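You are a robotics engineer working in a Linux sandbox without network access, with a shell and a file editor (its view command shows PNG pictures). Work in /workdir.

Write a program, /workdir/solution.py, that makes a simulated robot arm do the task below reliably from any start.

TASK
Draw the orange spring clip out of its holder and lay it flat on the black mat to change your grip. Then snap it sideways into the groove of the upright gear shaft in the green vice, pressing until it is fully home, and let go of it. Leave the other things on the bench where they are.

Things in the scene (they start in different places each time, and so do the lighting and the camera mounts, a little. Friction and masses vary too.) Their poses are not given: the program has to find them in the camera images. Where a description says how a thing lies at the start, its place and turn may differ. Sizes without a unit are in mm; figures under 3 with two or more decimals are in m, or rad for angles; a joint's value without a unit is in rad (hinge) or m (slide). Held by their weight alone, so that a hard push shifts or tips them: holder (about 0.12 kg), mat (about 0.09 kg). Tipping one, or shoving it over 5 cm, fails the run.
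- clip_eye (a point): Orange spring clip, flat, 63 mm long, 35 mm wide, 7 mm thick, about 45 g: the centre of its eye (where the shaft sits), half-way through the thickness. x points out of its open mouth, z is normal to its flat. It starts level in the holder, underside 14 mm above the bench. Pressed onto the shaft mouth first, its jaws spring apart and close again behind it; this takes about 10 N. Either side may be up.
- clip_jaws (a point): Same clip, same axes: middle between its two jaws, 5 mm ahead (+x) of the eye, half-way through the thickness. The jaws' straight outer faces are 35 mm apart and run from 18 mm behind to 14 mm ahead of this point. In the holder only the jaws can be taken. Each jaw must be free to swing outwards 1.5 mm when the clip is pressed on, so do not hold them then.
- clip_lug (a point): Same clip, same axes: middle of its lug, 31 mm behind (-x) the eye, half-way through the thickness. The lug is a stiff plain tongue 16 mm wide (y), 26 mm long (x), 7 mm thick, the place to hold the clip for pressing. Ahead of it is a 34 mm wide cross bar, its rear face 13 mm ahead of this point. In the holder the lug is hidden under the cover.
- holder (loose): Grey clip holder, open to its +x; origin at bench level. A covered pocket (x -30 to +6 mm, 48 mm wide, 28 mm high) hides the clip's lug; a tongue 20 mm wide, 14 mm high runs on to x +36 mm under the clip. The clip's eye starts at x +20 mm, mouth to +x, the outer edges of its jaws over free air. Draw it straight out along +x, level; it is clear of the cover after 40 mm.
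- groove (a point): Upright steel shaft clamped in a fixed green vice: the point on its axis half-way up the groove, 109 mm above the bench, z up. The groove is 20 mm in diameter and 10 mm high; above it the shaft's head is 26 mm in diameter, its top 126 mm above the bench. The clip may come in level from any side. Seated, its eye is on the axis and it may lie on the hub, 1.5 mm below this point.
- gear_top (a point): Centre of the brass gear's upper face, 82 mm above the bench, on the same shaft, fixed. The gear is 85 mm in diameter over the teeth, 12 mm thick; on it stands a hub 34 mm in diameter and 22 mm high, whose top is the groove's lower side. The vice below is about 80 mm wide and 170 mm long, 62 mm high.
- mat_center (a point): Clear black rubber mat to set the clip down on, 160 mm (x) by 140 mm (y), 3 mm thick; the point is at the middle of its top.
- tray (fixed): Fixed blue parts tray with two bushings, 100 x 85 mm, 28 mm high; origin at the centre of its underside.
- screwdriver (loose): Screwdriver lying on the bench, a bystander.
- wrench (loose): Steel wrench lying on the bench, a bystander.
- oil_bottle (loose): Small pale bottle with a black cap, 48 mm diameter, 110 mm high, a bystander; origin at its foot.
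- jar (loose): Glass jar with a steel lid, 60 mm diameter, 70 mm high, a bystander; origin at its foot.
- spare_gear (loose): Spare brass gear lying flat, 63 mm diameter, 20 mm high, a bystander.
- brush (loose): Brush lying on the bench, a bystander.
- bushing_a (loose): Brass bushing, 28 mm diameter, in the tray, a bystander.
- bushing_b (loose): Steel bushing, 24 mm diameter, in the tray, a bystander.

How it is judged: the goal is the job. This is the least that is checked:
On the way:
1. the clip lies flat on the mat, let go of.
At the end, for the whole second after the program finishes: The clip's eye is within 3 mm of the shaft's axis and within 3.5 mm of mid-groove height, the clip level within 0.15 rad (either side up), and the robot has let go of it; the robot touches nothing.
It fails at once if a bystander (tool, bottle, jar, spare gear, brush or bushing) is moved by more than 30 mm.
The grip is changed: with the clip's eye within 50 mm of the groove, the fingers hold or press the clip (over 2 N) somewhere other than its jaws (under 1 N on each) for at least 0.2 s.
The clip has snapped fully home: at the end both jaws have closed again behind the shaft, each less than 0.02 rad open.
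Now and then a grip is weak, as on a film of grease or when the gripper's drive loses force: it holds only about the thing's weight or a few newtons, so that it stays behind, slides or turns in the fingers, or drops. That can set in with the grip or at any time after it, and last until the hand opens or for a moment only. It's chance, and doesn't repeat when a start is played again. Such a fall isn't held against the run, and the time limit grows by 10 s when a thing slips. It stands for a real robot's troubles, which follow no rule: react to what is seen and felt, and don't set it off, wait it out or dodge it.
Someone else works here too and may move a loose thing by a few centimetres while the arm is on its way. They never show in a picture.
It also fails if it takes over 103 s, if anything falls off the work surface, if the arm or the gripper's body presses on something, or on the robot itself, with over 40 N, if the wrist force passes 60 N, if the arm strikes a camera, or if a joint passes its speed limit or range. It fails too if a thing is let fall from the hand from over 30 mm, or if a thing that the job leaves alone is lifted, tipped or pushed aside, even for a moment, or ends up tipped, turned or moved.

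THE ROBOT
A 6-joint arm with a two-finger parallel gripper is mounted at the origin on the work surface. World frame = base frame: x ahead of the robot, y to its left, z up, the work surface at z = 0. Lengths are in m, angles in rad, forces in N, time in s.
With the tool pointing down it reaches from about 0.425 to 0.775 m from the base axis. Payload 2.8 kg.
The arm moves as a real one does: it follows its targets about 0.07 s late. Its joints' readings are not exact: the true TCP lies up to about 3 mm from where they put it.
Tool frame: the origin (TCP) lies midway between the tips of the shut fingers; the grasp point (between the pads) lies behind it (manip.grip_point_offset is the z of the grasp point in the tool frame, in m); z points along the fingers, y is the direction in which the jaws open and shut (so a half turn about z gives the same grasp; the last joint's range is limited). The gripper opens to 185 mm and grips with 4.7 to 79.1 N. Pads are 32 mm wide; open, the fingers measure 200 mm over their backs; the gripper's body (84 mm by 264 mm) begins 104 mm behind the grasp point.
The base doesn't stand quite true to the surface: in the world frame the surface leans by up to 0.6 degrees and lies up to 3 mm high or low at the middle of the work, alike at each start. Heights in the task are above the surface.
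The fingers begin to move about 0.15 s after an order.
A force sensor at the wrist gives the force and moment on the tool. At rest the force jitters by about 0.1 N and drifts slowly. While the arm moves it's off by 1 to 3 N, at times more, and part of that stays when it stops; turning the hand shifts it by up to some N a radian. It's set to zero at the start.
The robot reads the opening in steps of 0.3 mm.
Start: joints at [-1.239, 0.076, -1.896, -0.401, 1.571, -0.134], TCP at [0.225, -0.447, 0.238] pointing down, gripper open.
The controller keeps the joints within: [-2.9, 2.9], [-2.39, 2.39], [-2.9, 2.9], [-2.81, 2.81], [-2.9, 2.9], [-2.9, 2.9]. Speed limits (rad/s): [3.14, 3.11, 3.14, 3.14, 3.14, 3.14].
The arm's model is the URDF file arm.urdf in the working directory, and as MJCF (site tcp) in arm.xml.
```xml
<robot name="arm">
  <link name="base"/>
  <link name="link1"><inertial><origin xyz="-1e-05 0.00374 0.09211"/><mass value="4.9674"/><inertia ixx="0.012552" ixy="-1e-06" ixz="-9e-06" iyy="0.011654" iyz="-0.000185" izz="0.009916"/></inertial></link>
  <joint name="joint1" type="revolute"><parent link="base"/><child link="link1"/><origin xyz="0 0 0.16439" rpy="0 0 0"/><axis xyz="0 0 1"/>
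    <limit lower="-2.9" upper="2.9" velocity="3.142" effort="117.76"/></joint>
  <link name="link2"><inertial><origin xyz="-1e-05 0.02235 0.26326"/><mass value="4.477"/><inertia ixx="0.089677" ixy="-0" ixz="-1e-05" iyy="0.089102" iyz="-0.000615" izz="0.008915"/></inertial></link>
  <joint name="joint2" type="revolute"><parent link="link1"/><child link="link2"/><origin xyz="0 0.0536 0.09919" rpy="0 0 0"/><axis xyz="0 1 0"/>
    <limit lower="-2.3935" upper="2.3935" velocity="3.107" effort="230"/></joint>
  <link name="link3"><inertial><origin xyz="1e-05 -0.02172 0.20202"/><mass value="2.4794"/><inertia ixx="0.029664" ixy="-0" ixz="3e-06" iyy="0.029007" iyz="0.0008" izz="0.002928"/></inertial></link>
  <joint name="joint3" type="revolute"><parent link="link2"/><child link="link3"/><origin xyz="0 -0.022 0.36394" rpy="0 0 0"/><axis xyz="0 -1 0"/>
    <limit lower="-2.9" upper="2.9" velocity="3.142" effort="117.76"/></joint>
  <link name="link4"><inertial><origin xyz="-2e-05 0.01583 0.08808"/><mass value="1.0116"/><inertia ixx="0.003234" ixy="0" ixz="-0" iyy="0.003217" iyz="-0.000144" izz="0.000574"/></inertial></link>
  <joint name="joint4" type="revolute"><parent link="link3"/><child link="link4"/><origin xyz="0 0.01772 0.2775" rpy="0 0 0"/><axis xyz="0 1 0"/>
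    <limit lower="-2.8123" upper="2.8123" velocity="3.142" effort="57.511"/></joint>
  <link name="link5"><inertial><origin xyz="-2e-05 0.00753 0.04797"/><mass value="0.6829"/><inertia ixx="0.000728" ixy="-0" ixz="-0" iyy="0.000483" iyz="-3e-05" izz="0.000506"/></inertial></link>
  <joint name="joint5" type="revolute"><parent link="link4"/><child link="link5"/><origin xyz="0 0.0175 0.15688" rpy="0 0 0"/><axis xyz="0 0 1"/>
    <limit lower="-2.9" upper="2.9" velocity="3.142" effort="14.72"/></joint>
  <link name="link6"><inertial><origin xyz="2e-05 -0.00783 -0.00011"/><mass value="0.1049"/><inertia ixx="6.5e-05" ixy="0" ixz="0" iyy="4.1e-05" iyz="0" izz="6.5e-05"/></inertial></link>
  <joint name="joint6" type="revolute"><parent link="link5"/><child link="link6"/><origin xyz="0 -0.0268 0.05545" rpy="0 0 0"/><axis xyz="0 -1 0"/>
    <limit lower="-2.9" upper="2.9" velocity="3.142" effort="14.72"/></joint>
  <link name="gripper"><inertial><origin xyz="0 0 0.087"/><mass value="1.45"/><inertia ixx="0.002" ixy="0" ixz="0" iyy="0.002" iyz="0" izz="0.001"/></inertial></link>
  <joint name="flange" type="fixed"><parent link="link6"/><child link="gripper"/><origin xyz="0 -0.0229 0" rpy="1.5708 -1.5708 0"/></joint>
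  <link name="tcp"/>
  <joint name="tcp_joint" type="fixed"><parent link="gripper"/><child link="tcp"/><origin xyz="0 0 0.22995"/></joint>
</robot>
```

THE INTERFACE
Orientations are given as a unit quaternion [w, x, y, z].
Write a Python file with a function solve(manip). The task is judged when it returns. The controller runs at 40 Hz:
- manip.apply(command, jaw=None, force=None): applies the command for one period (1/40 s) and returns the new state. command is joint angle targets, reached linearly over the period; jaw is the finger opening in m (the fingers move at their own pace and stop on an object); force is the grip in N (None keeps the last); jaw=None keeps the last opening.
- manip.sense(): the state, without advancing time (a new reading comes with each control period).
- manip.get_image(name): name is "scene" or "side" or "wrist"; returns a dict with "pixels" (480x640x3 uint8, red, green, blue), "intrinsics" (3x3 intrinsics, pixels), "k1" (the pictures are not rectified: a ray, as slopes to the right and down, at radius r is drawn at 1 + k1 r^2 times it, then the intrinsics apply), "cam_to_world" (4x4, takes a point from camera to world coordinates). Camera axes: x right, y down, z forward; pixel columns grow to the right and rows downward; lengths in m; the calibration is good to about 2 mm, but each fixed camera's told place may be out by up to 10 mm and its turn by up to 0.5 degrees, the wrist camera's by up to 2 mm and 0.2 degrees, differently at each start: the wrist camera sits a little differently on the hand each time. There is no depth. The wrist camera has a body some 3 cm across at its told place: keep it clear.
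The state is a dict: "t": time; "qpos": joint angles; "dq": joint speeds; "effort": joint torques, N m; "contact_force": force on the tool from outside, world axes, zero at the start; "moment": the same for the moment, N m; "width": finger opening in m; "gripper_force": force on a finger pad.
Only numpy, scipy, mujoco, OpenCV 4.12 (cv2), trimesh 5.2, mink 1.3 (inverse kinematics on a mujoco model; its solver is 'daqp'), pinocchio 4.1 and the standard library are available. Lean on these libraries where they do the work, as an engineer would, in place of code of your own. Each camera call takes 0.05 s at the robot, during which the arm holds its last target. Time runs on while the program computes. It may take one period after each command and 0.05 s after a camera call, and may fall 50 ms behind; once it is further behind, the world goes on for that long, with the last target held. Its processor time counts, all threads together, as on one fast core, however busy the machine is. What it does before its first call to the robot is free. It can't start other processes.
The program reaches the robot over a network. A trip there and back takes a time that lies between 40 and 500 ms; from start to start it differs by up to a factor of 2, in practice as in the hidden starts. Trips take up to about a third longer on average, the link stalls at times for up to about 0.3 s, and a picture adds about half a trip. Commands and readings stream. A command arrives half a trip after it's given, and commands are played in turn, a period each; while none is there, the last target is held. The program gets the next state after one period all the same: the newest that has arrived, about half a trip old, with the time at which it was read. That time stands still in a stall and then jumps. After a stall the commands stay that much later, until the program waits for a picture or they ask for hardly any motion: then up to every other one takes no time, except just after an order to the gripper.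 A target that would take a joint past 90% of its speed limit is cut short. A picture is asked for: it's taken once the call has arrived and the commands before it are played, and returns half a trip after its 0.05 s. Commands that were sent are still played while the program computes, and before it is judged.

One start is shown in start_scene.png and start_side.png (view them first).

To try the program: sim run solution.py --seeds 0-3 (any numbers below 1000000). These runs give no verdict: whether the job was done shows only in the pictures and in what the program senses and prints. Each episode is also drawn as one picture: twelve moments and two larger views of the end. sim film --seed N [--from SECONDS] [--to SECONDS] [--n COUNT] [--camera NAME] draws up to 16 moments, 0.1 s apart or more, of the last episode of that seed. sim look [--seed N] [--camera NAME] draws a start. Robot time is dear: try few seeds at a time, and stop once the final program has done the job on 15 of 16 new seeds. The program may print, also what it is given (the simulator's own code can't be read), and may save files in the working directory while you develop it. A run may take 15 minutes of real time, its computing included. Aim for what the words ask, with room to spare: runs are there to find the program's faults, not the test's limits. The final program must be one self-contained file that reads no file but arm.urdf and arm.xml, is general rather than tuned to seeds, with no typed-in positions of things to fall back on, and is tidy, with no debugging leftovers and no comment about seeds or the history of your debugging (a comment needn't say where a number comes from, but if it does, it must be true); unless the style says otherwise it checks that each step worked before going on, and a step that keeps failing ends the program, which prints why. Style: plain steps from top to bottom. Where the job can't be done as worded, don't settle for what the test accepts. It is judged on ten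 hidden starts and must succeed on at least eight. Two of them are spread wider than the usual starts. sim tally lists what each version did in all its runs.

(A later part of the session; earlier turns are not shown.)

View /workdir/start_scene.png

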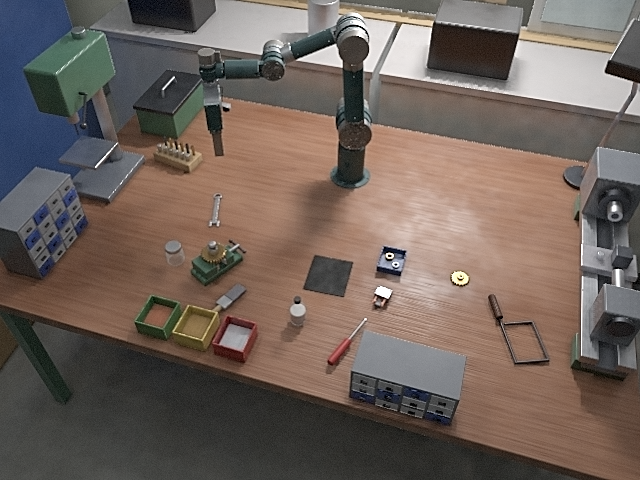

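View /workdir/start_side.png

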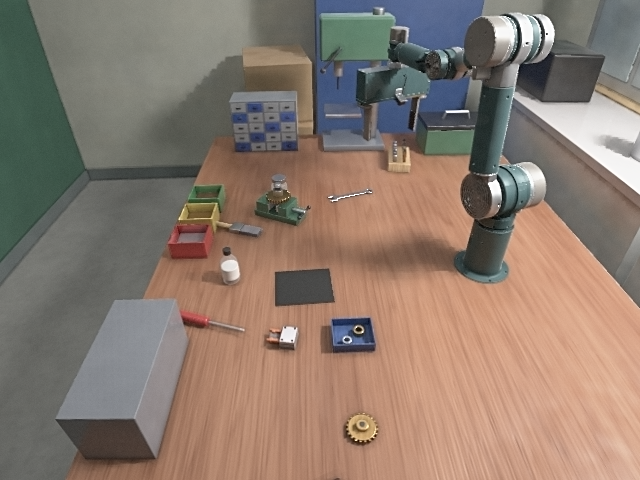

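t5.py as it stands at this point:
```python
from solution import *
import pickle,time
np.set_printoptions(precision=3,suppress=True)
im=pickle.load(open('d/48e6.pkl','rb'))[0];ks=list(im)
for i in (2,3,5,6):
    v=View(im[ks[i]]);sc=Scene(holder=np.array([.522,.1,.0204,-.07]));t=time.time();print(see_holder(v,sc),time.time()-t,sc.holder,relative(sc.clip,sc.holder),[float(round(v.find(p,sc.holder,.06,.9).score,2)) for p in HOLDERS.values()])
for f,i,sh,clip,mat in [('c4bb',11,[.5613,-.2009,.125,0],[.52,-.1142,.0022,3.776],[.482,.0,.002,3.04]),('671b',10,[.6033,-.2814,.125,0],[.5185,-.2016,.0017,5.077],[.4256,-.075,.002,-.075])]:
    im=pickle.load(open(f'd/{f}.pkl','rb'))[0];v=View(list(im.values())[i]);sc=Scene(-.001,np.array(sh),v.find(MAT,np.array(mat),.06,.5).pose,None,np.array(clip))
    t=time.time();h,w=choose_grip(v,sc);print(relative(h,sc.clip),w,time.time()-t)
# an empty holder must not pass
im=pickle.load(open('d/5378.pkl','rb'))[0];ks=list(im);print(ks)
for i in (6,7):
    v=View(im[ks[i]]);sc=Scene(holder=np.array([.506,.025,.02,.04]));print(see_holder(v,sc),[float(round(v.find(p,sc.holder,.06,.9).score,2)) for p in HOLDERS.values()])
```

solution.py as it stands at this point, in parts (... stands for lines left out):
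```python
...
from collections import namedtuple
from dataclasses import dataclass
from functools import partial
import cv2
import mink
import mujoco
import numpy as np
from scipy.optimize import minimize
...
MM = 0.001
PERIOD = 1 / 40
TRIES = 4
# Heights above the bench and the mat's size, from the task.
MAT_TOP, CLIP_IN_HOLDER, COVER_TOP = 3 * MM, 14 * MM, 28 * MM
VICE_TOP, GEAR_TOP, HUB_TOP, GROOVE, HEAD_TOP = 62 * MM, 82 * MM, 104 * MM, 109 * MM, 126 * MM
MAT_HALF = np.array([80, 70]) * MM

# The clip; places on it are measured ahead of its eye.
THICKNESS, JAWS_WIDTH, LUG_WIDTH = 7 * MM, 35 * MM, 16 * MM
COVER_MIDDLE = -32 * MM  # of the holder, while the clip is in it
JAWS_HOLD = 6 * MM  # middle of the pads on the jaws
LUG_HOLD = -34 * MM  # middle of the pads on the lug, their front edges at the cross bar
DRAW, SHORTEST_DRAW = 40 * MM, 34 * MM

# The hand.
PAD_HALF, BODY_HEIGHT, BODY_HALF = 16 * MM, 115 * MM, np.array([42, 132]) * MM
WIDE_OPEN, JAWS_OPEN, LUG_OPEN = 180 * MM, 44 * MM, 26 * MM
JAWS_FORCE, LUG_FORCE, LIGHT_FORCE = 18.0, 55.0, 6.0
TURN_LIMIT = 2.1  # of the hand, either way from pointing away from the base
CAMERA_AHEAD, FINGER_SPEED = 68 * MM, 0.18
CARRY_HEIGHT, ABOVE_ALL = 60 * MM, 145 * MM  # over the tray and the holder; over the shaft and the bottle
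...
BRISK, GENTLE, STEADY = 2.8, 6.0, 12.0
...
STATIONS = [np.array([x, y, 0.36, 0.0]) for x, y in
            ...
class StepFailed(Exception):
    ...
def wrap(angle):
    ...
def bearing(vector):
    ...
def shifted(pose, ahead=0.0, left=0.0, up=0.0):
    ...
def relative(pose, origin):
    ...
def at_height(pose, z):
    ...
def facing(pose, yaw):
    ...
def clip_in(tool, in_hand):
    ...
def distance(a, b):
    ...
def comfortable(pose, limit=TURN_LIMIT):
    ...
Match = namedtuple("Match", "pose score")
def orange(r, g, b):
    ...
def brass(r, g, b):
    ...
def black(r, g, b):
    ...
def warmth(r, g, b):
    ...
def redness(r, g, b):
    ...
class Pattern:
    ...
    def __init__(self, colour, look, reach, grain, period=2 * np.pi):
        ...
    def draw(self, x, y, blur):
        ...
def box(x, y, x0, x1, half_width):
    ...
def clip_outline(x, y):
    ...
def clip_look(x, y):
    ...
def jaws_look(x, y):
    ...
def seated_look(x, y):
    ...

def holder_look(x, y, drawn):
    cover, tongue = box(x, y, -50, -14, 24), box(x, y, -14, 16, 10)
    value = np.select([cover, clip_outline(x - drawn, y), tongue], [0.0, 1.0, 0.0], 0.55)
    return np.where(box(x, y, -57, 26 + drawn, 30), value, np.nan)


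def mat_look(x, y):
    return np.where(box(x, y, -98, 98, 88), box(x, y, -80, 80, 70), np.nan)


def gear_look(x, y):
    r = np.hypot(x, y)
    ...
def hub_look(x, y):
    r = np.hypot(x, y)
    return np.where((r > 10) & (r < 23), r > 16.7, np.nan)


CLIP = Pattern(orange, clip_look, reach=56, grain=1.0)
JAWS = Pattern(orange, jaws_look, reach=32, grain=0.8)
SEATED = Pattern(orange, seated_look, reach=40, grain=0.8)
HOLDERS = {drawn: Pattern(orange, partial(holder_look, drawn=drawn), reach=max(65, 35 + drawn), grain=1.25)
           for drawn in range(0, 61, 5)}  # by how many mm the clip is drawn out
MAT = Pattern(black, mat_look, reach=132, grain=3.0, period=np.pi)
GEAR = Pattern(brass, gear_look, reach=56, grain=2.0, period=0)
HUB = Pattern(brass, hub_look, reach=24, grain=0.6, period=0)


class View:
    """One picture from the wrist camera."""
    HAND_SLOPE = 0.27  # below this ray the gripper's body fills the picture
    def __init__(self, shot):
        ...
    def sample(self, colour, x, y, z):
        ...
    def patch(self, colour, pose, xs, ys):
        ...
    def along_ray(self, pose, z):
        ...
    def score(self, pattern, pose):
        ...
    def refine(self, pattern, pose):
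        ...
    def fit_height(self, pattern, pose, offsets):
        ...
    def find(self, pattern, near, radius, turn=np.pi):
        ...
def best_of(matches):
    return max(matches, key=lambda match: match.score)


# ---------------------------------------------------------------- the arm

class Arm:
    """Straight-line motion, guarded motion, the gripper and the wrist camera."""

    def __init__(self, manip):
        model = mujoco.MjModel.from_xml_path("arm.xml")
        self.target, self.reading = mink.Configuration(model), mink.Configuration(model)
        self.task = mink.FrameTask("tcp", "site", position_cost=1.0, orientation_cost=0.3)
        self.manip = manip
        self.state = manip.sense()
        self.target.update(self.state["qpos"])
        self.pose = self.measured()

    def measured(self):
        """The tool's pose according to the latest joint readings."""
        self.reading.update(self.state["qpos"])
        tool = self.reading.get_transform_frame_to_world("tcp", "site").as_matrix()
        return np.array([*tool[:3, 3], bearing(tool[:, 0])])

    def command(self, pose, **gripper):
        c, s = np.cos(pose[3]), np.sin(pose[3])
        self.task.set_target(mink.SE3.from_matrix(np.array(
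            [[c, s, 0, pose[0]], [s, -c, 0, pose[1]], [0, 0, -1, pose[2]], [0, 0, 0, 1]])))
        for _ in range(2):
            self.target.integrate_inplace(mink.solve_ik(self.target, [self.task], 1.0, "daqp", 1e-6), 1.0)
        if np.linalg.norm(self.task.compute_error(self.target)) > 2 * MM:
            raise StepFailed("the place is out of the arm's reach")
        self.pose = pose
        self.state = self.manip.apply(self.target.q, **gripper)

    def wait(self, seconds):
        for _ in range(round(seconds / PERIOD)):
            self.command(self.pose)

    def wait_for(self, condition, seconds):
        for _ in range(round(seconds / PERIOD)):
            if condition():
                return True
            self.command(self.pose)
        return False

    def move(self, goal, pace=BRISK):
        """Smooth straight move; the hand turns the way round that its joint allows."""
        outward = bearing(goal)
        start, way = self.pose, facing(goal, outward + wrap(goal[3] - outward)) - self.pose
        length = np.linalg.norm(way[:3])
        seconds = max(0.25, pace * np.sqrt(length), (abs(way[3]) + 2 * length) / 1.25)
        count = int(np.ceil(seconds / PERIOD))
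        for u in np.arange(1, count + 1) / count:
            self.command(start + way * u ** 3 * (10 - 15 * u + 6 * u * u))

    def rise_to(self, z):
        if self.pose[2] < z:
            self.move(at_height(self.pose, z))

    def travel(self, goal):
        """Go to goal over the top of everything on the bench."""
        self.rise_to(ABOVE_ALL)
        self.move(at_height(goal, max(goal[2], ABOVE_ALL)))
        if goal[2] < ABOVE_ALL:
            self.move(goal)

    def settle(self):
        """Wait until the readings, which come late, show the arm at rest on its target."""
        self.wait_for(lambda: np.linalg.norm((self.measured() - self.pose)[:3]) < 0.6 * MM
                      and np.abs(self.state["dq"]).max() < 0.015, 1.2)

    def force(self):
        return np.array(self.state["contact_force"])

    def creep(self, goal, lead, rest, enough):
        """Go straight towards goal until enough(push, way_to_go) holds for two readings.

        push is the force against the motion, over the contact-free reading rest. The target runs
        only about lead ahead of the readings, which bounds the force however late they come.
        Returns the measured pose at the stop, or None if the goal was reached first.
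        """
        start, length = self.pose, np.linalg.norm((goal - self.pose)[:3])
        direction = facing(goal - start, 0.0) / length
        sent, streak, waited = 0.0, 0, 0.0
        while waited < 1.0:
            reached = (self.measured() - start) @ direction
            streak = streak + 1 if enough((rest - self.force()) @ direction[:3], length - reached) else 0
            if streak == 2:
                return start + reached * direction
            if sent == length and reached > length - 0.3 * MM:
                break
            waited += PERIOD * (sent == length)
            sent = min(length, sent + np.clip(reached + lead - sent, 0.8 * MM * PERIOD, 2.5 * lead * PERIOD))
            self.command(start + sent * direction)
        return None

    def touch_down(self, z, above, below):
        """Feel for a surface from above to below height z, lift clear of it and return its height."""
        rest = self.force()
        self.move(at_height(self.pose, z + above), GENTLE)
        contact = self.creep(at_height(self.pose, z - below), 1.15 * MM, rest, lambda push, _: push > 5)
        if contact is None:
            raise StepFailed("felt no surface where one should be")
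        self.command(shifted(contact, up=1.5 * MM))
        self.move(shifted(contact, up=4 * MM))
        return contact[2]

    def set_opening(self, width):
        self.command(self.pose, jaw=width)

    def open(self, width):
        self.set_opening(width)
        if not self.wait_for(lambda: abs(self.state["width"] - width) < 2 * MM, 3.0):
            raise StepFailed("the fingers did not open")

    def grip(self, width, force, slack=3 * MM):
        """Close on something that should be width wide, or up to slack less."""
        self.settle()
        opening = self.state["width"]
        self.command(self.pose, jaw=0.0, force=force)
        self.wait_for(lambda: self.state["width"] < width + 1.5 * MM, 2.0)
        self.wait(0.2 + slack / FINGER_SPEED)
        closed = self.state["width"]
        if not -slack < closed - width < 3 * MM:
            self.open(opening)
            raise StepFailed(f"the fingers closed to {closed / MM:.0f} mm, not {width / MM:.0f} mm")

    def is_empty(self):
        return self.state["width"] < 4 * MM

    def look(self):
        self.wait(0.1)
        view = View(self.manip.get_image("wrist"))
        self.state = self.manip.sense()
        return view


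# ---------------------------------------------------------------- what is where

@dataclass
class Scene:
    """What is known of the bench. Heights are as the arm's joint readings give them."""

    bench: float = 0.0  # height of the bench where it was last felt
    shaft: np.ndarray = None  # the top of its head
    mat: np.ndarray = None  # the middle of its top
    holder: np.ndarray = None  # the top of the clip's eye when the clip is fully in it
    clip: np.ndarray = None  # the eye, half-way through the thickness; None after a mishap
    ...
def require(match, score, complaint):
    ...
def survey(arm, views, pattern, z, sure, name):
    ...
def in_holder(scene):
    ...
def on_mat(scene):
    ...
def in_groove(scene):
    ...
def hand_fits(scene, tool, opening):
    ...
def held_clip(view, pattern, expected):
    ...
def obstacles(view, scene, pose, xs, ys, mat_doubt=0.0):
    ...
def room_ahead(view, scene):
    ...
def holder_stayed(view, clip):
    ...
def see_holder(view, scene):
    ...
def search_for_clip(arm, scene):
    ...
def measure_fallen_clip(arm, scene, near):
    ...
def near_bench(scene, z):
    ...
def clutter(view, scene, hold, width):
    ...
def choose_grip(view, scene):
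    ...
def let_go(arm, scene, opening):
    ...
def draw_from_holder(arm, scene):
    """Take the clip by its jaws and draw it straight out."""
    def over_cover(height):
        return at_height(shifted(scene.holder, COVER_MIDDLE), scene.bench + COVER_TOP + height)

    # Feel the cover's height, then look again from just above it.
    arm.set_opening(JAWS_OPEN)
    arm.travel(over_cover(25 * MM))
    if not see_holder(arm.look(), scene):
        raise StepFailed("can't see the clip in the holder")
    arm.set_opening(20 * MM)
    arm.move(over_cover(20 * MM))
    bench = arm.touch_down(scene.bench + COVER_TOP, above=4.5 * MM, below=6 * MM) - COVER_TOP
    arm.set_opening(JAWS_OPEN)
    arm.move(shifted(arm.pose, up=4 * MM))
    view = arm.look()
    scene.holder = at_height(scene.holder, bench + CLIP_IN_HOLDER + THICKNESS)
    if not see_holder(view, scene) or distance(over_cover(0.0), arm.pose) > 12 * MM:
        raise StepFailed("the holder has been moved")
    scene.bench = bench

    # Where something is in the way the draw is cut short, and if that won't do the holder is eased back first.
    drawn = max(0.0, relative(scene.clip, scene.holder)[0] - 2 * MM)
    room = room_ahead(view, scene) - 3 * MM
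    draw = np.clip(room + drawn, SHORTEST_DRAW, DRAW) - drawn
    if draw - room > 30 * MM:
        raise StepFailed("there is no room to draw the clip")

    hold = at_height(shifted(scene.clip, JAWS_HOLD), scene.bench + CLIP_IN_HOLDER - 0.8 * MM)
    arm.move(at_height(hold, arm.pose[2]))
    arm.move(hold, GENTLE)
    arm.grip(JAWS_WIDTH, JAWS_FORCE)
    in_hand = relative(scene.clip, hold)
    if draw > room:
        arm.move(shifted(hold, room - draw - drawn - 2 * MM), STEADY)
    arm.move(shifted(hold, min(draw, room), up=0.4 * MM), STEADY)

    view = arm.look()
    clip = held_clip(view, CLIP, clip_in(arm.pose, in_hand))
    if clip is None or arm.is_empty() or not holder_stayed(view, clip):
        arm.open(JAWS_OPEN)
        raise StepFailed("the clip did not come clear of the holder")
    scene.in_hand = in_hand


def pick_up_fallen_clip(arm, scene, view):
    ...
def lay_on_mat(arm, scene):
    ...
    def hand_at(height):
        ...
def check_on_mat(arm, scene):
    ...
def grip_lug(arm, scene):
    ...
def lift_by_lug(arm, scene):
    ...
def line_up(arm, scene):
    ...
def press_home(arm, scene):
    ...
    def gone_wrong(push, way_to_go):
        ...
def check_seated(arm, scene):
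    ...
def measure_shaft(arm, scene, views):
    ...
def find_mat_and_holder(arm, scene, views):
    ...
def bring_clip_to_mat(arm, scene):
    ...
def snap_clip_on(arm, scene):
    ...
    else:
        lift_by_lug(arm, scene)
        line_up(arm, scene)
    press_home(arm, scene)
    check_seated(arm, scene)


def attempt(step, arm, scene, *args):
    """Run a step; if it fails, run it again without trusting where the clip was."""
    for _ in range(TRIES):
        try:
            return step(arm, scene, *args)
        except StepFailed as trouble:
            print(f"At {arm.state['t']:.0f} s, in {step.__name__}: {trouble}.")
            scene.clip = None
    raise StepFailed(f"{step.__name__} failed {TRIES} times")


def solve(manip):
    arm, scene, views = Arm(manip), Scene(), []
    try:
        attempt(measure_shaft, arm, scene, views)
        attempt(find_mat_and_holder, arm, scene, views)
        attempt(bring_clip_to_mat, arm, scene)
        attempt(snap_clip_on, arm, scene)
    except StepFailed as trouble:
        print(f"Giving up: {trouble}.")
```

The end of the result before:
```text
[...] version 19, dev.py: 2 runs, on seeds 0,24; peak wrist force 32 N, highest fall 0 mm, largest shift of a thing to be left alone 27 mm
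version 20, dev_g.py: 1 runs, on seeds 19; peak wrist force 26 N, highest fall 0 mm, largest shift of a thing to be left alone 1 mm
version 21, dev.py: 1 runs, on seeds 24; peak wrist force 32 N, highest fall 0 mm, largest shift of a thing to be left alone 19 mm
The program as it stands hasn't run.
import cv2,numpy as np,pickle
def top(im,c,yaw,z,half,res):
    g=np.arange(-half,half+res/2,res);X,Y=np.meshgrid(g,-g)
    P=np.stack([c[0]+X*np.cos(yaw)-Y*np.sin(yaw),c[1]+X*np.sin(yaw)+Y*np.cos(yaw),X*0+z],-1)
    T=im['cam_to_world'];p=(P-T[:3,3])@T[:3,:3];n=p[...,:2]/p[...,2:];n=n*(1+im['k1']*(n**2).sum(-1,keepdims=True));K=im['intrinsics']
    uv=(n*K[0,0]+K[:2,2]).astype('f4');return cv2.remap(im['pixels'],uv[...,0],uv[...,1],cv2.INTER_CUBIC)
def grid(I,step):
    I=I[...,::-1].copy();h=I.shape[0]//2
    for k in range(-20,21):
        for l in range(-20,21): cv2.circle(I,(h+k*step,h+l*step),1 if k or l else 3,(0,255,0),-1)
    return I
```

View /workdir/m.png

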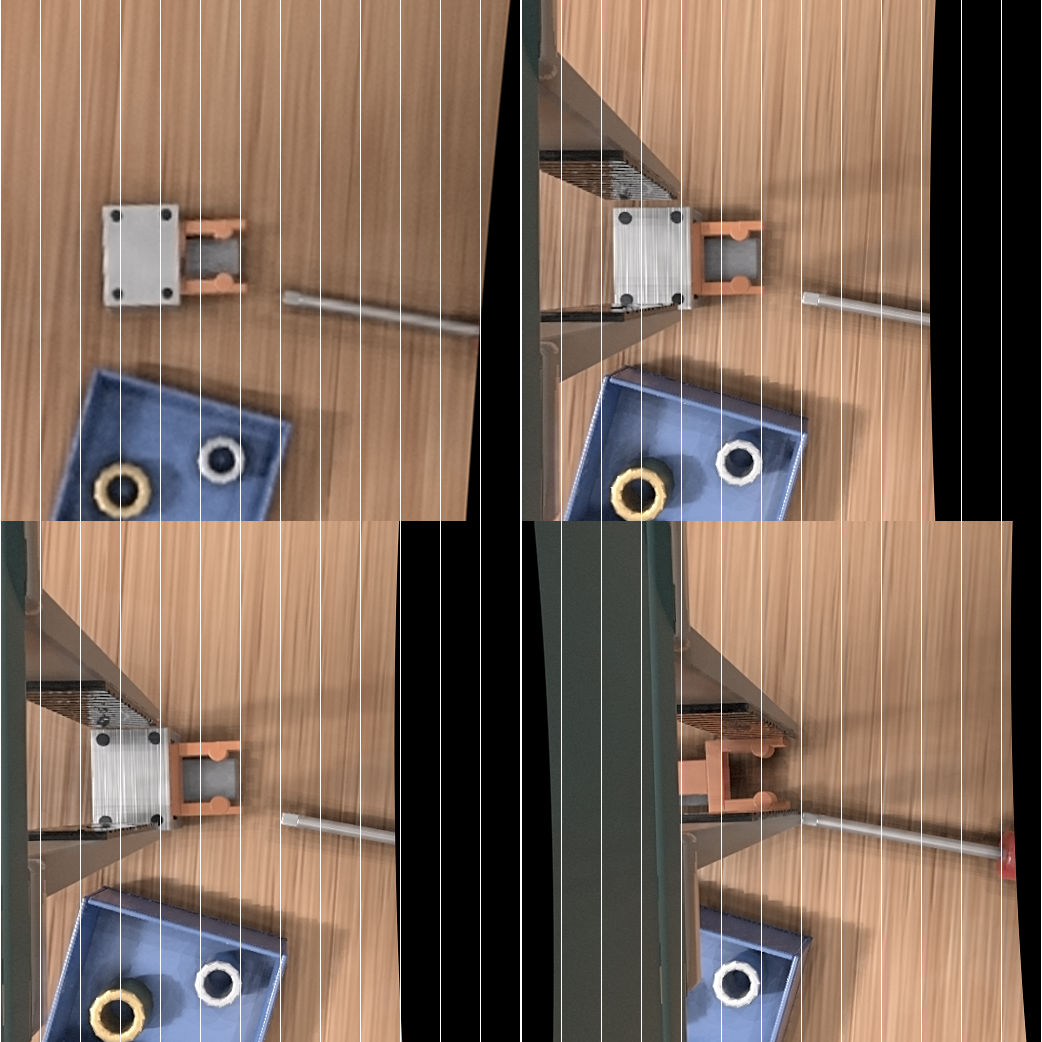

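```bash
cd /workdir && cp solution.py before_restore.py && python - <<'E'
s=open('solution.py').read()
def rep(a,b):
    global s
    assert s.count(a)==1,a
    s=s.replace(a,b)
rep("TRIES = 4\n","TRIES = 4\nTIME_LIMIT = 103.0\n")
rep("COVER_MIDDLE = -32 * MM  # of the holder, while the clip is in it","COVER_MIDDLE, COVER_REAR = -32 * MM, -50 * MM  # of the holder, while the clip is in it")
rep('''def mat_look(x, y):''','''def cover_look(x, y):
    return np.where(box(x, y, -58, -6, 32), ~(box(x, y, -50, -14, 24) | box(x, y, -14, 16, 10)), np.nan)


def mat_look(x, y):''')
rep('''MAT = Pattern(''','''COVER = Pattern(warmth, cover_look, reach=68, grain=1.25)
MAT = Pattern(''')
rep('''    clip: np.ndarray = None''','''    holder_home: np.ndarray = None  # the same before the holder was eased back, if it was
    clip: np.ndarray = None''')
rep('''    if draw > room:
''','''    if draw > room:
        if scene.holder_home is None:
            scene.holder_home = scene.holder
''')
rep('''def attempt(step''','''def put_holder_back(arm, scene):
    """Push the emptied holder from behind to where it stood before it was eased back."""
    home = shifted(scene.holder_home, up=COVER_TOP - CLIP_IN_HOLDER - THICKNESS)

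    def see_cover():
        arm.set_opening(120 * MM)
        arm.travel(at_height(shifted(home, -100 * MM), ABOVE_ALL))
        view = arm.look()
        return view, require(view.find(COVER, home, radius=0.05, turn=0.5), 0.6, "can't see the emptied holder")

    view, holder = see_cover()
    way = relative(home, holder)[0]
    if way < 3 * MM:
        return
    behind = shifted(holder, COVER_REAR - PAD_HALF - 6 * MM, up=-14 * MM)
    if obstacles(view, scene, behind, np.arange(-20, 16), np.arange(-24, 25)).any():
        raise StepFailed("there is no room to push the holder back to its place")
    arm.set_opening(20 * MM)
    arm.travel(shifted(behind, up=25 * MM))
    arm.move(behind, GENTLE)
    arm.move(shifted(behind, 6 * MM + way), STEADY)
    arm.move(shifted(behind, way))
    arm.rise_to(ABOVE_ALL)
    print(f"The holder was eased back {way / MM:.0f} mm for the draw; "
          f"it is now {distance(see_cover()[1], home) / MM:.0f} mm from where it stood.")


def attempt(step''')
rep('''        attempt(snap_clip_on, arm, scene)
''','''        attempt(snap_clip_on, arm, scene)
        if scene.holder_home is not None and arm.state["t"] < TIME_LIMIT - 18:
            put_holder_back(arm, scene)
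''')
open('solution.py','w').write(s)
E
python - <<'E'
from solution import *
import pickle
np.set_printoptions(precision=4,suppress=True)
im=list(pickle.load(open('d/5378.pkl','rb'))[0].values())
for i in (3,4,6,7):
    v=View(im[i]);print(i,v.origin,v.find(COVER,np.array([.506,.025,.028,.04]),.05,.5))
sc=Scene(holder=np.array([.506,.025,.021,.04]));see_holder(View(im[4]),sc);print(sc.holder)
im=list(pickle.load(open('d/66fe.pkl','rb'))[0].values())
for i in (2,3,4):
    v=View(im[i]);print(i,v.origin,v.find(COVER,np.array([.638,.25,.029,.07]),.05,.5))
sc=Scene(holder=np.array([.638,.25,.022,.07]));see_holder(View(im[4]),sc);print(sc.holder)
E
```

```text
3 [0.542  0.0176 0.2453] Match(pose=array([0.5078, 0.027 , 0.028 , 0.1163]), score=np.float64(0.6790053571701037))
4 [0.6211 0.0241 0.2228] Match(pose=array([0.556 , 0.0025, 0.028 , 0.    ]), score=np.float64(0.0))
6 [ 0.5688 -0.1713  0.4496] Match(pose=array([0.5072, 0.0235, 0.028 , 0.0656]), score=np.float64(0.8877345239723399))
7 [0.5791 0.008  0.2701] Match(pose=array([0.508 , 0.0267, 0.028 , 0.0935]), score=np.float64(0.9504386261395614))
[0.506 0.025 0.021 0.04 ]
2 [0.6265 0.1474 0.5719] Match(pose=array([0.6378, 0.2471, 0.029 , 0.0753]), score=np.float64(0.9141783246272613))
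3 [0.6744 0.2381 0.2605] Match(pose=array([0.6372, 0.2483, 0.029 , 0.0899]), score=np.float64(0.7314512166576707))
4 [0.6714 0.2383 0.246 ] Match(pose=array([0.637 , 0.2493, 0.029 , 0.11  ]), score=np.float64(0.6725949727392142))
[0.6363 0.2486 0.022  0.1025]
```

```bash
cd /workdir && python - <<'E'
from solution import *
np.set_printoptions(precision=2,suppress=True)
class M:
    q=np.array([-1.239, 0.076, -1.896, -0.401, 1.571, -0.134])
    def sense(s): return dict(qpos=s.q)
    def apply(s,q,**k): s.q=q; return s.sense()
a=Arm(M());a.move(np.array([.5,0,.145,0]))
for r in (.45,.42,.39,.36):
    a.move(np.array([r,0,.145,0]));print(r,a.target.q)
E
cat solution.py rec.py > dev.py; sim run dev.py --seeds 24 2>&1 | tail -40; sim run dev.py --seeds 0 2>&1 | tail -40;  sim tally | tail -3
```

```text
0.45 [-0.15  0.11 -2.27 -0.81  1.57 -0.15]
0.42 [-0.16  0.04 -2.35 -0.82  1.57 -0.16]
0.39 [-0.17 -0.05 -2.44 -0.82  1.57 -0.17]
0.36 [-0.19 -0.14 -2.51 -0.8   1.57 -0.19]
seed 24: ran (66.3 s, 0.27 s of it while the program computed)
  peaks (forces smoothed over 0.04 s; joint_speed as a share of its limit): {'wrist_N': 31.86, 'joint_speed': 0.47}; upsets: ['mat was moved 35 mm at 3.9 s']
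  printed:
      2.4 survey [ 438.3 -186.2   82.     0. ]
      touch exp 126.0 got 124.1 in 4.2s
      9.4 survey [537.7   5.    1.1 -81.1]
      12.4 survey [638.1 248.8  19.1  73.2]
      touch exp 26.1 got 28.9 in 2.6s
      held [-0.2  1.6  0.  17. ] 0.82
      26.7 draw_from_holder 
      held [ 0.1  1.5  0.  19.7] 0.86
      touch exp 3.9 got 2.0 in 3.6s
      35.7 lay_on_mat 
      touch exp 2.0 got 2.2 in 2.6s
      held [  2.6   1.3   0.  -13.5] 0.84
      45.1 line_up 
      54.5 press_home 
    The clip is seated, its eye 0.5 mm from the shaft's axis.
    The holder was eased back 18 mm for the draw; it is now 3 mm from where it stood.
    log 8e39 weak at [36]
    gear:0.68 hub:0.97 mat:0.96 holder:0.92 room:0.017 mat:0.78 flat:0.95 mat:0.84 hub:0.97 shaft:0.91 holder:0.98 holder:0.99
seed 24 drawn, picture: /workdir/pics/film_33_24.png
1 run
seed 0: ran (62.18 s, 0.26 s of it while the program computed)
  peaks (forces smoothed over 0.04 s; joint_speed as a share of its limit): {'wrist_N': 22.66, 'joint_speed': 0.46}
  printed:
      2.3 survey [ 545.9 -238.4   82.     0. ]
      touch exp 126.0 got 124.8 in 3.8s
      8.8 survey [481.2 -59.6   1.8  46.1]
      11.8 survey [ 525.9  201.2   19.8 5378.1]
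      touch exp 26.8 got 28.1 in 3.0s
      held [ -0.1  -0.7   0.  -12.5] 0.8
      25.4 draw_from_holder 
      held [ 0.1 -0.8  0.  -2.5] 0.84
      touch exp 3.1 got 1.7 in 3.4s
      33.8 lay_on_mat 
      touch exp 1.7 got 1.7 in 2.5s
      held [ 0.5 -0.3  0.  -9.8] 0.82
      43.2 line_up 
      51.3 press_home 
    The clip is seated, its eye 0.2 mm from the shaft's axis.
    The holder was eased back 4 mm for the draw; it is now 1 mm from where it stood.
    log 8eed weak at [33, 50]
    gear:0.75 hub:0.97 mat:0.99 holder:0.91 room:0.032 mat:0.76 flat:0.94 mat:0.82 hub:0.97 shaft:0.93 holder:0.98 holder:0.98
seed 0 drawn, picture: /workdir/pics/film_34_0.png
1 run
version 21, dev.py: 1 runs, on seeds 24; peak wrist force 32 N, highest fall 0 mm, largest shift of a thing to be left alone 19 mm
version 22, dev.py: 2 runs, on seeds 0,24; peak wrist force 32 N, highest fall 0 mm, largest shift of a thing to be left alone 3 mm
The program as it stands hasn't run.
```

```bash
cd /workdir && python - <<'E'
s=open('solution.py').read()
a='''    arm.rise_to(ABOVE_ALL)
    print(f"The holder was eased back {way / MM:.0f} mm for the draw; "
          f"it is now {distance(see_cover()[1], home) / MM:.0f} mm from where it stood.")
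'''
assert a in s
s=s.replace(a,'''    gap = distance(see_cover()[1], home)
    if gap > 6 * MM:
        raise StepFailed(f"the holder is still {gap / MM:.0f} mm from where it stood")
    print(f"The holder, eased back {way / MM:.0f} mm for the draw, is now {gap / MM:.0f} mm from where it stood.")
''')
open('solution.py','w').write(s)
E
awk 'length>120{print FILENAME": "FNR}' solution.py; python -m pyflakes solution.py 2>&1 | head; for n in $(grep -oE '\b[A-Z][A-Z_]{2,}\b' solution.py | sort | uniq -c | awk '$1==1{print $2}'); do echo once $n; done; sim run solution.py --seeds 100-103; sim tally | tail -2
```

```text
once BORDER_CONSTANT
once INTER_LINEAR
once MORPH_OPEN
once TM_CCORR
seed 100: ran (53.19 s, 0.17 s of it while the program computed)
  peaks (forces smoothed over 0.04 s; joint_speed as a share of its limit): {'wrist_N': 30.48, 'joint_speed': 0.31}
  printed:
    The clip is seated, its eye 1.0 mm from the shaft's axis.
seed 101: ran (53.4 s, 0.18 s of it while the program computed)
  peaks (forces smoothed over 0.04 s; joint_speed as a share of its limit): {'wrist_N': 21.36, 'joint_speed': 0.36}
  printed:
    The clip is seated, its eye 0.2 mm from the shaft's axis.
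seed 102: ran (58.57 s, 0.12 s of it while the program computed)
  peaks (forces smoothed over 0.04 s; joint_speed as a share of its limit): {'wrist_N': 27.53, 'joint_speed': 0.34}; upsets: ['mat was moved 26 mm at 10.4 s']
  printed:
    At 37 s: the grip on the lug has given way.
    The clip is seated, its eye 0.3 mm from the shaft's axis.
seed 103: ran (55.69 s, 0.19 s of it while the program computed)
  peaks (forces smoothed over 0.04 s; joint_speed as a share of its limit): {'wrist_N': 18.94, 'joint_speed': 0.4}; upsets: ['mat was moved 18 mm at 3.6 s']
  printed:
    The clip is seated, its eye 0.7 mm from the shaft's axis.
seed 100 drawn, picture: /workdir/pics/film_38_100.png
seed 101 drawn, picture: /workdir/pics/film_38_101.png
seed 102 drawn, picture: /workdir/pics/film_38_102.png
seed 103 drawn, picture: /workdir/pics/film_38_103.png
4 run
version 22, dev.py: 2 runs, on seeds 0,24; peak wrist force 32 N, highest fall 0 mm, largest shift of a thing to be left alone 3 mm
version 23, solution.py as it stands: 4 runs, on seeds 100-103; peak wrist force 30 N, highest fall 0 mm, largest shift of a thing to be left alone 1 mm
```

View /workdir/pics/film_38_102.png

```bash
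cd /workdir && sim run solution.py --seeds 104-107; sim tally | tail -1
```

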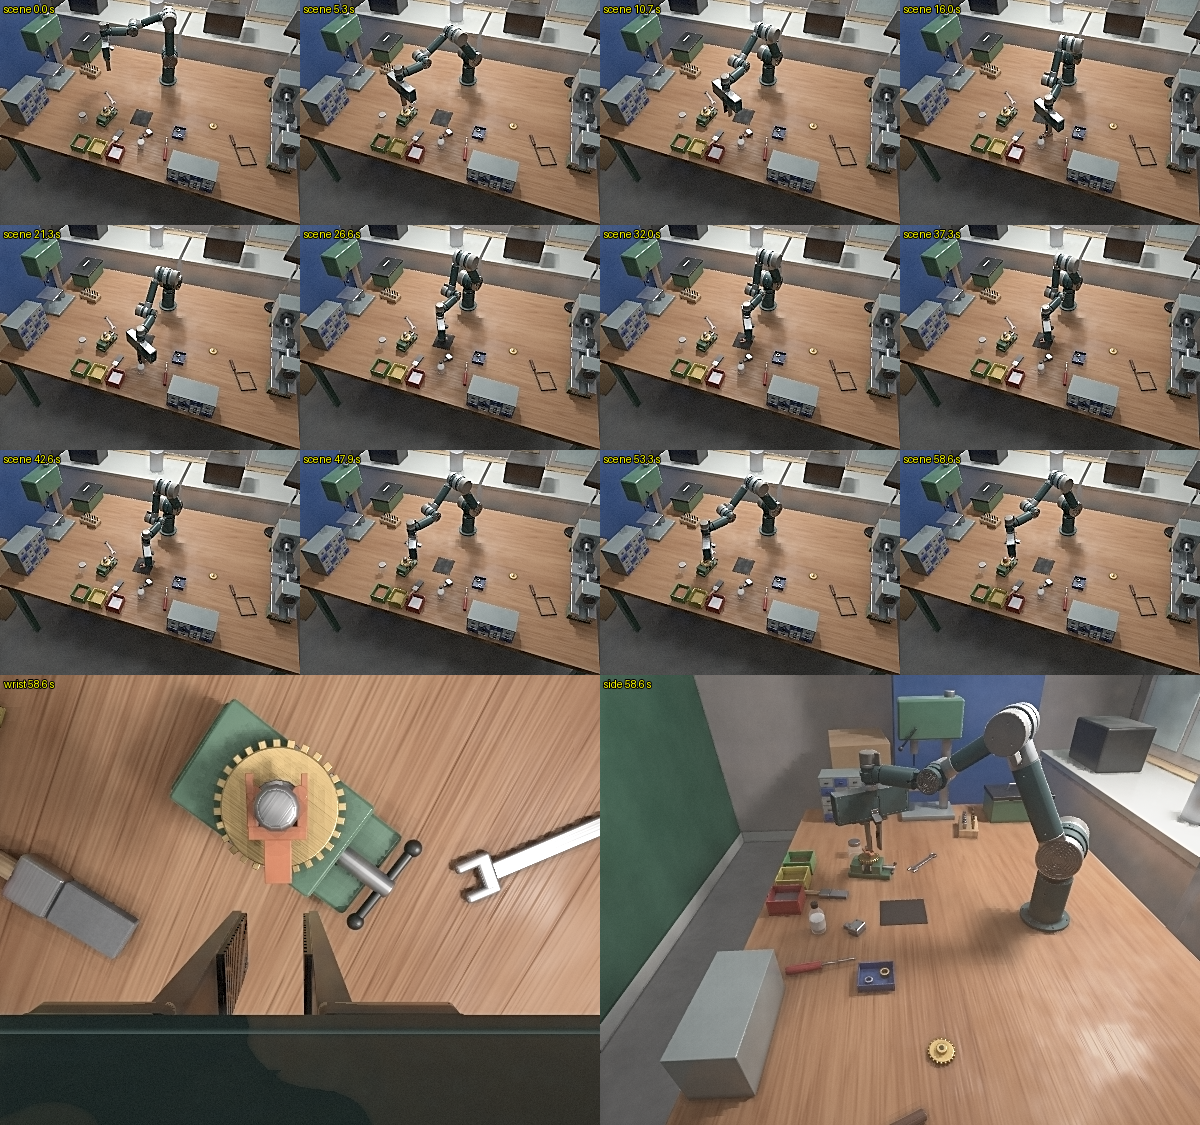

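```text
seed 104: ran (57.78 s, 0.17 s of it while the program computed)
  peaks (forces smoothed over 0.04 s; joint_speed as a share of its limit): {'wrist_N': 26.82, 'joint_speed': 0.35}
  printed:
    The clip is seated, its eye 0.2 mm from the shaft's axis.
seed 105: ran (55.42 s, 0.07 s of it while the program computed)
  peaks (forces smoothed over 0.04 s; joint_speed as a share of its limit): {'wrist_N': 30.3, 'joint_speed': 0.32}; upsets: ['mat was moved 29 mm at 26.6 s']
  printed:
    The clip is seated, its eye 0.7 mm from the shaft's axis.
seed 106: ran (51.98 s, 0.2 s of it while the program computed)
  peaks (forces smoothed over 0.04 s; joint_speed as a share of its limit): {'wrist_N': 23.2, 'joint_speed': 0.37}
  printed:
    The clip is seated, its eye 0.4 mm from the shaft's axis.
seed 107: ran (56.58 s, 0.19 s of it while the program computed)
  peaks (forces smoothed over 0.04 s; joint_speed as a share of its limit): {'wrist_N': 25.53, 'joint_speed': 0.46}
  printed:
    The clip is seated, its eye 0.3 mm from the shaft's axis.
seed 104 drawn, picture: /workdir/pics/film_42_104.png
seed 105 drawn, picture: /workdir/pics/film_42_105.png
seed 106 drawn, picture: /workdir/pics/film_42_106.png
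seed 107 drawn, picture: /workdir/pics/film_42_107.png
4 run
version 23, solution.py as it stands: 8 runs, on seeds 100-107; peak wrist force 30 N, highest fall 0 mm, largest shift of a thing to be left alone 1 mm
```

```bash
cd /workdir && sim run solution.py --seeds 108-111; sim tally | tail -1
```

```text
seed 108: ran (51.95 s, 0.18 s of it while the program computed)
  peaks (forces smoothed over 0.04 s; joint_speed as a share of its limit): {'wrist_N': 28.33, 'joint_speed': 0.39}; upsets: ['mat was moved 27 mm at 3.7 s']
  printed:
    The clip is seated, its eye 1.0 mm from the shaft's axis.
seed 109: ran (57.41 s, 0.12 s of it while the program computed)
  peaks (forces smoothed over 0.04 s; joint_speed as a share of its limit): {'wrist_N': 18.23, 'joint_speed': 0.32}
  printed:
    The clip is seated, its eye 0.4 mm from the shaft's axis.
seed 110: ran (54.43 s, 0.12 s of it while the program computed)
  peaks (forces smoothed over 0.04 s; joint_speed as a share of its limit): {'wrist_N': 25.48, 'joint_speed': 0.34}
  printed:
    The clip is seated, its eye 0.2 mm from the shaft's axis.
seed 111: ran (68.42 s, 0.17 s of it while the program computed)
  peaks (forces smoothed over 0.04 s; joint_speed as a share of its limit): {'wrist_N': 21.0, 'joint_speed': 0.51}
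  printed:
    The clip is seated, its eye 0.6 mm from the shaft's axis.
seed 108 drawn, picture: /workdir/pics/film_46_108.png
seed 109 drawn, picture: /workdir/pics/film_46_109.png
seed 110 drawn, picture: /workdir/pics/film_46_110.png
seed 111 drawn, picture: /workdir/pics/film_46_111.png
4 run
version 23, solution.py as it stands: 12 runs, on seeds 100-111; peak wrist force 30 N, highest fall 0 mm, largest shift of a thing to be left alone 1 mm
```

```bash
cd /workdir && sim run solution.py --seeds 112-115; sim tally | tail -1; python - <<'E'
import cv2,glob,numpy as np
I=[]
for s in range(100,116):
    a=cv2.imread(glob.glob(f'pics/film_*_{s}.png')[-1])[675:1015,100:480].copy()
    cv2.putText(a,str(s),(5,330),0,.8,(255,255,255),2);I.append(a)
cv2.imwrite('m.png',np.vstack([np.hstack(I[i:i+4]) for i in range(0,16,4)]))
E
```

View /workdir/m.png

```text
seed 112: ran (53.39 s, 0.07 s of it while the program computed)
  peaks (forces smoothed over 0.04 s; joint_speed as a share of its limit): {'wrist_N': 22.41, 'joint_speed': 0.36}
  printed:
    The clip is seated, its eye 0.4 mm from the shaft's axis.
seed 113: ran (57.8 s, 0.17 s of it while the program computed)
  peaks (forces smoothed over 0.04 s; joint_speed as a share of its limit): {'wrist_N': 25.89, 'joint_speed': 0.42}
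  printed:
    The clip is seated, its eye 0.3 mm from the shaft's axis.
seed 114: ran (53.32 s, 0.13 s of it while the program computed)
  peaks (forces smoothed over 0.04 s; joint_speed as a share of its limit): {'wrist_N': 21.37, 'joint_speed': 0.35}
  printed:
    The clip is seated, its eye 0.4 mm from the shaft's axis.
seed 115: ran (62.01 s, 0.12 s of it while the program computed)
  peaks (forces smoothed over 0.04 s; joint_speed as a share of its limit): {'wrist_N': 27.04, 'joint_speed': 0.44}
  printed:
    The clip is seated, its eye 0.3 mm from the shaft's axis.
seed 112 drawn, picture: /workdir/pics/film_50_112.png
seed 113 drawn, picture: /workdir/pics/film_50_113.png
seed 114 drawn, picture: /workdir/pics/film_50_114.png
seed 115 drawn, picture: /workdir/pics/film_50_115.png
4 run
version 23, solution.py as it stands: 16 runs, on seeds 100-115; peak wrist force 30 N, highest fall 0 mm, largest shift of a thing to be left alone 1 mm
```

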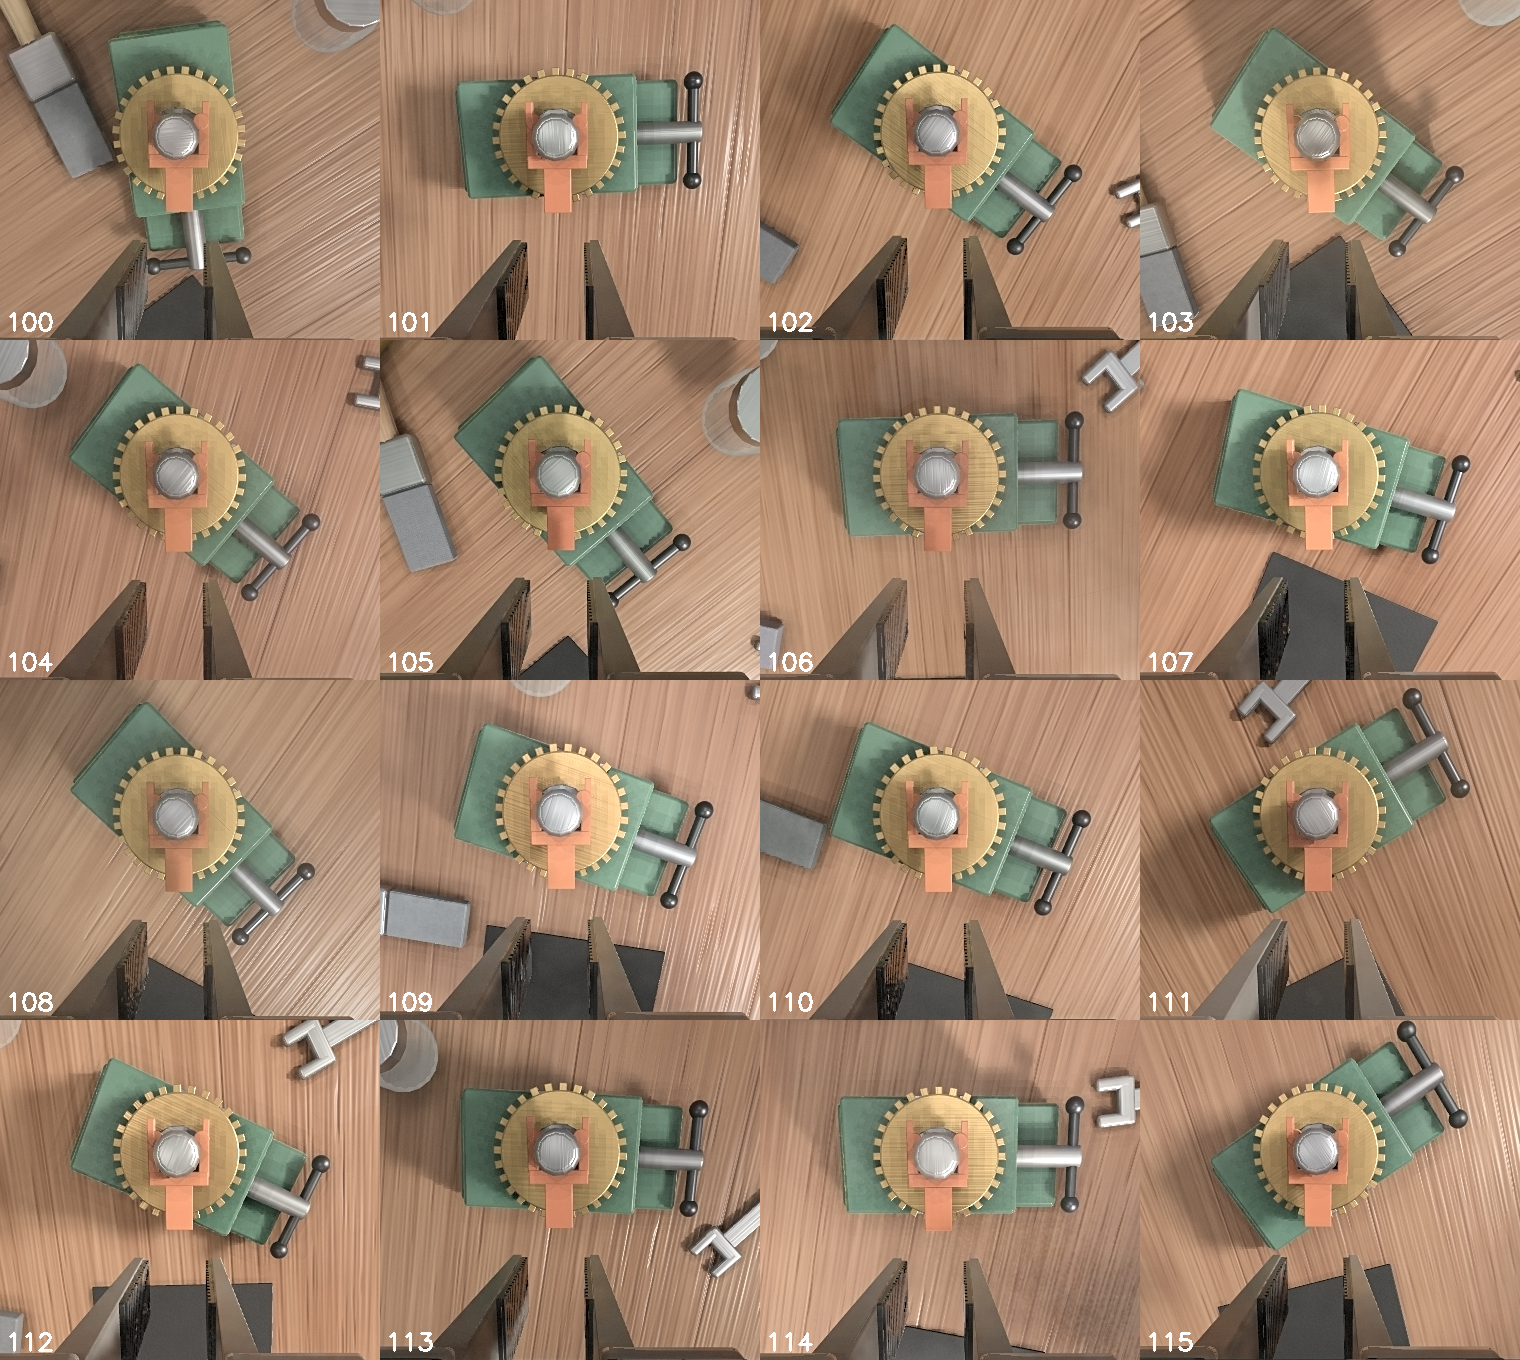

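View /workdir/pics/film_46_111.png

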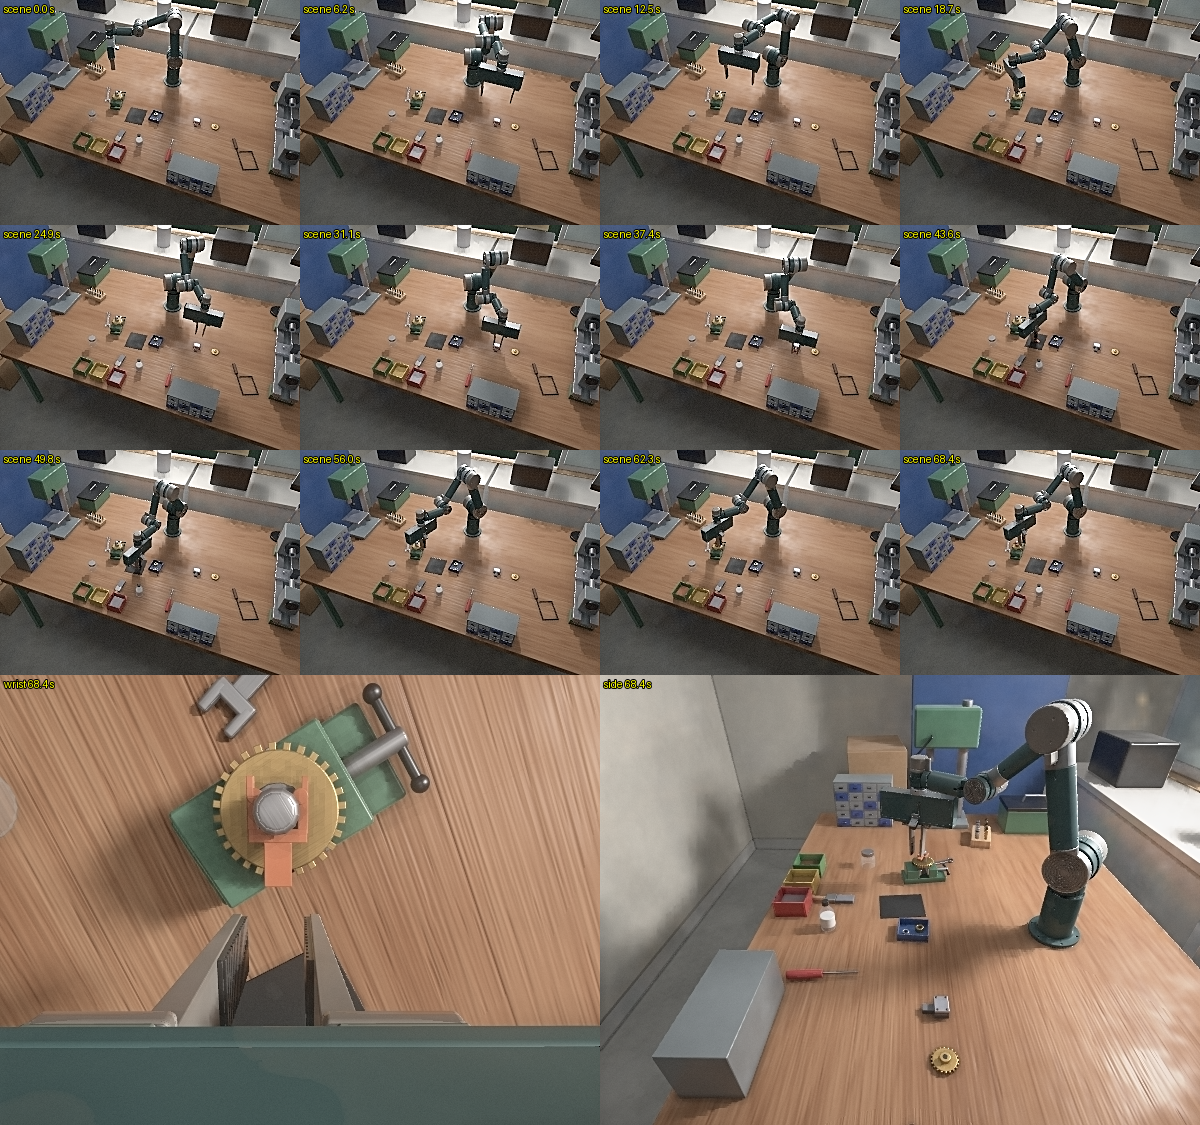

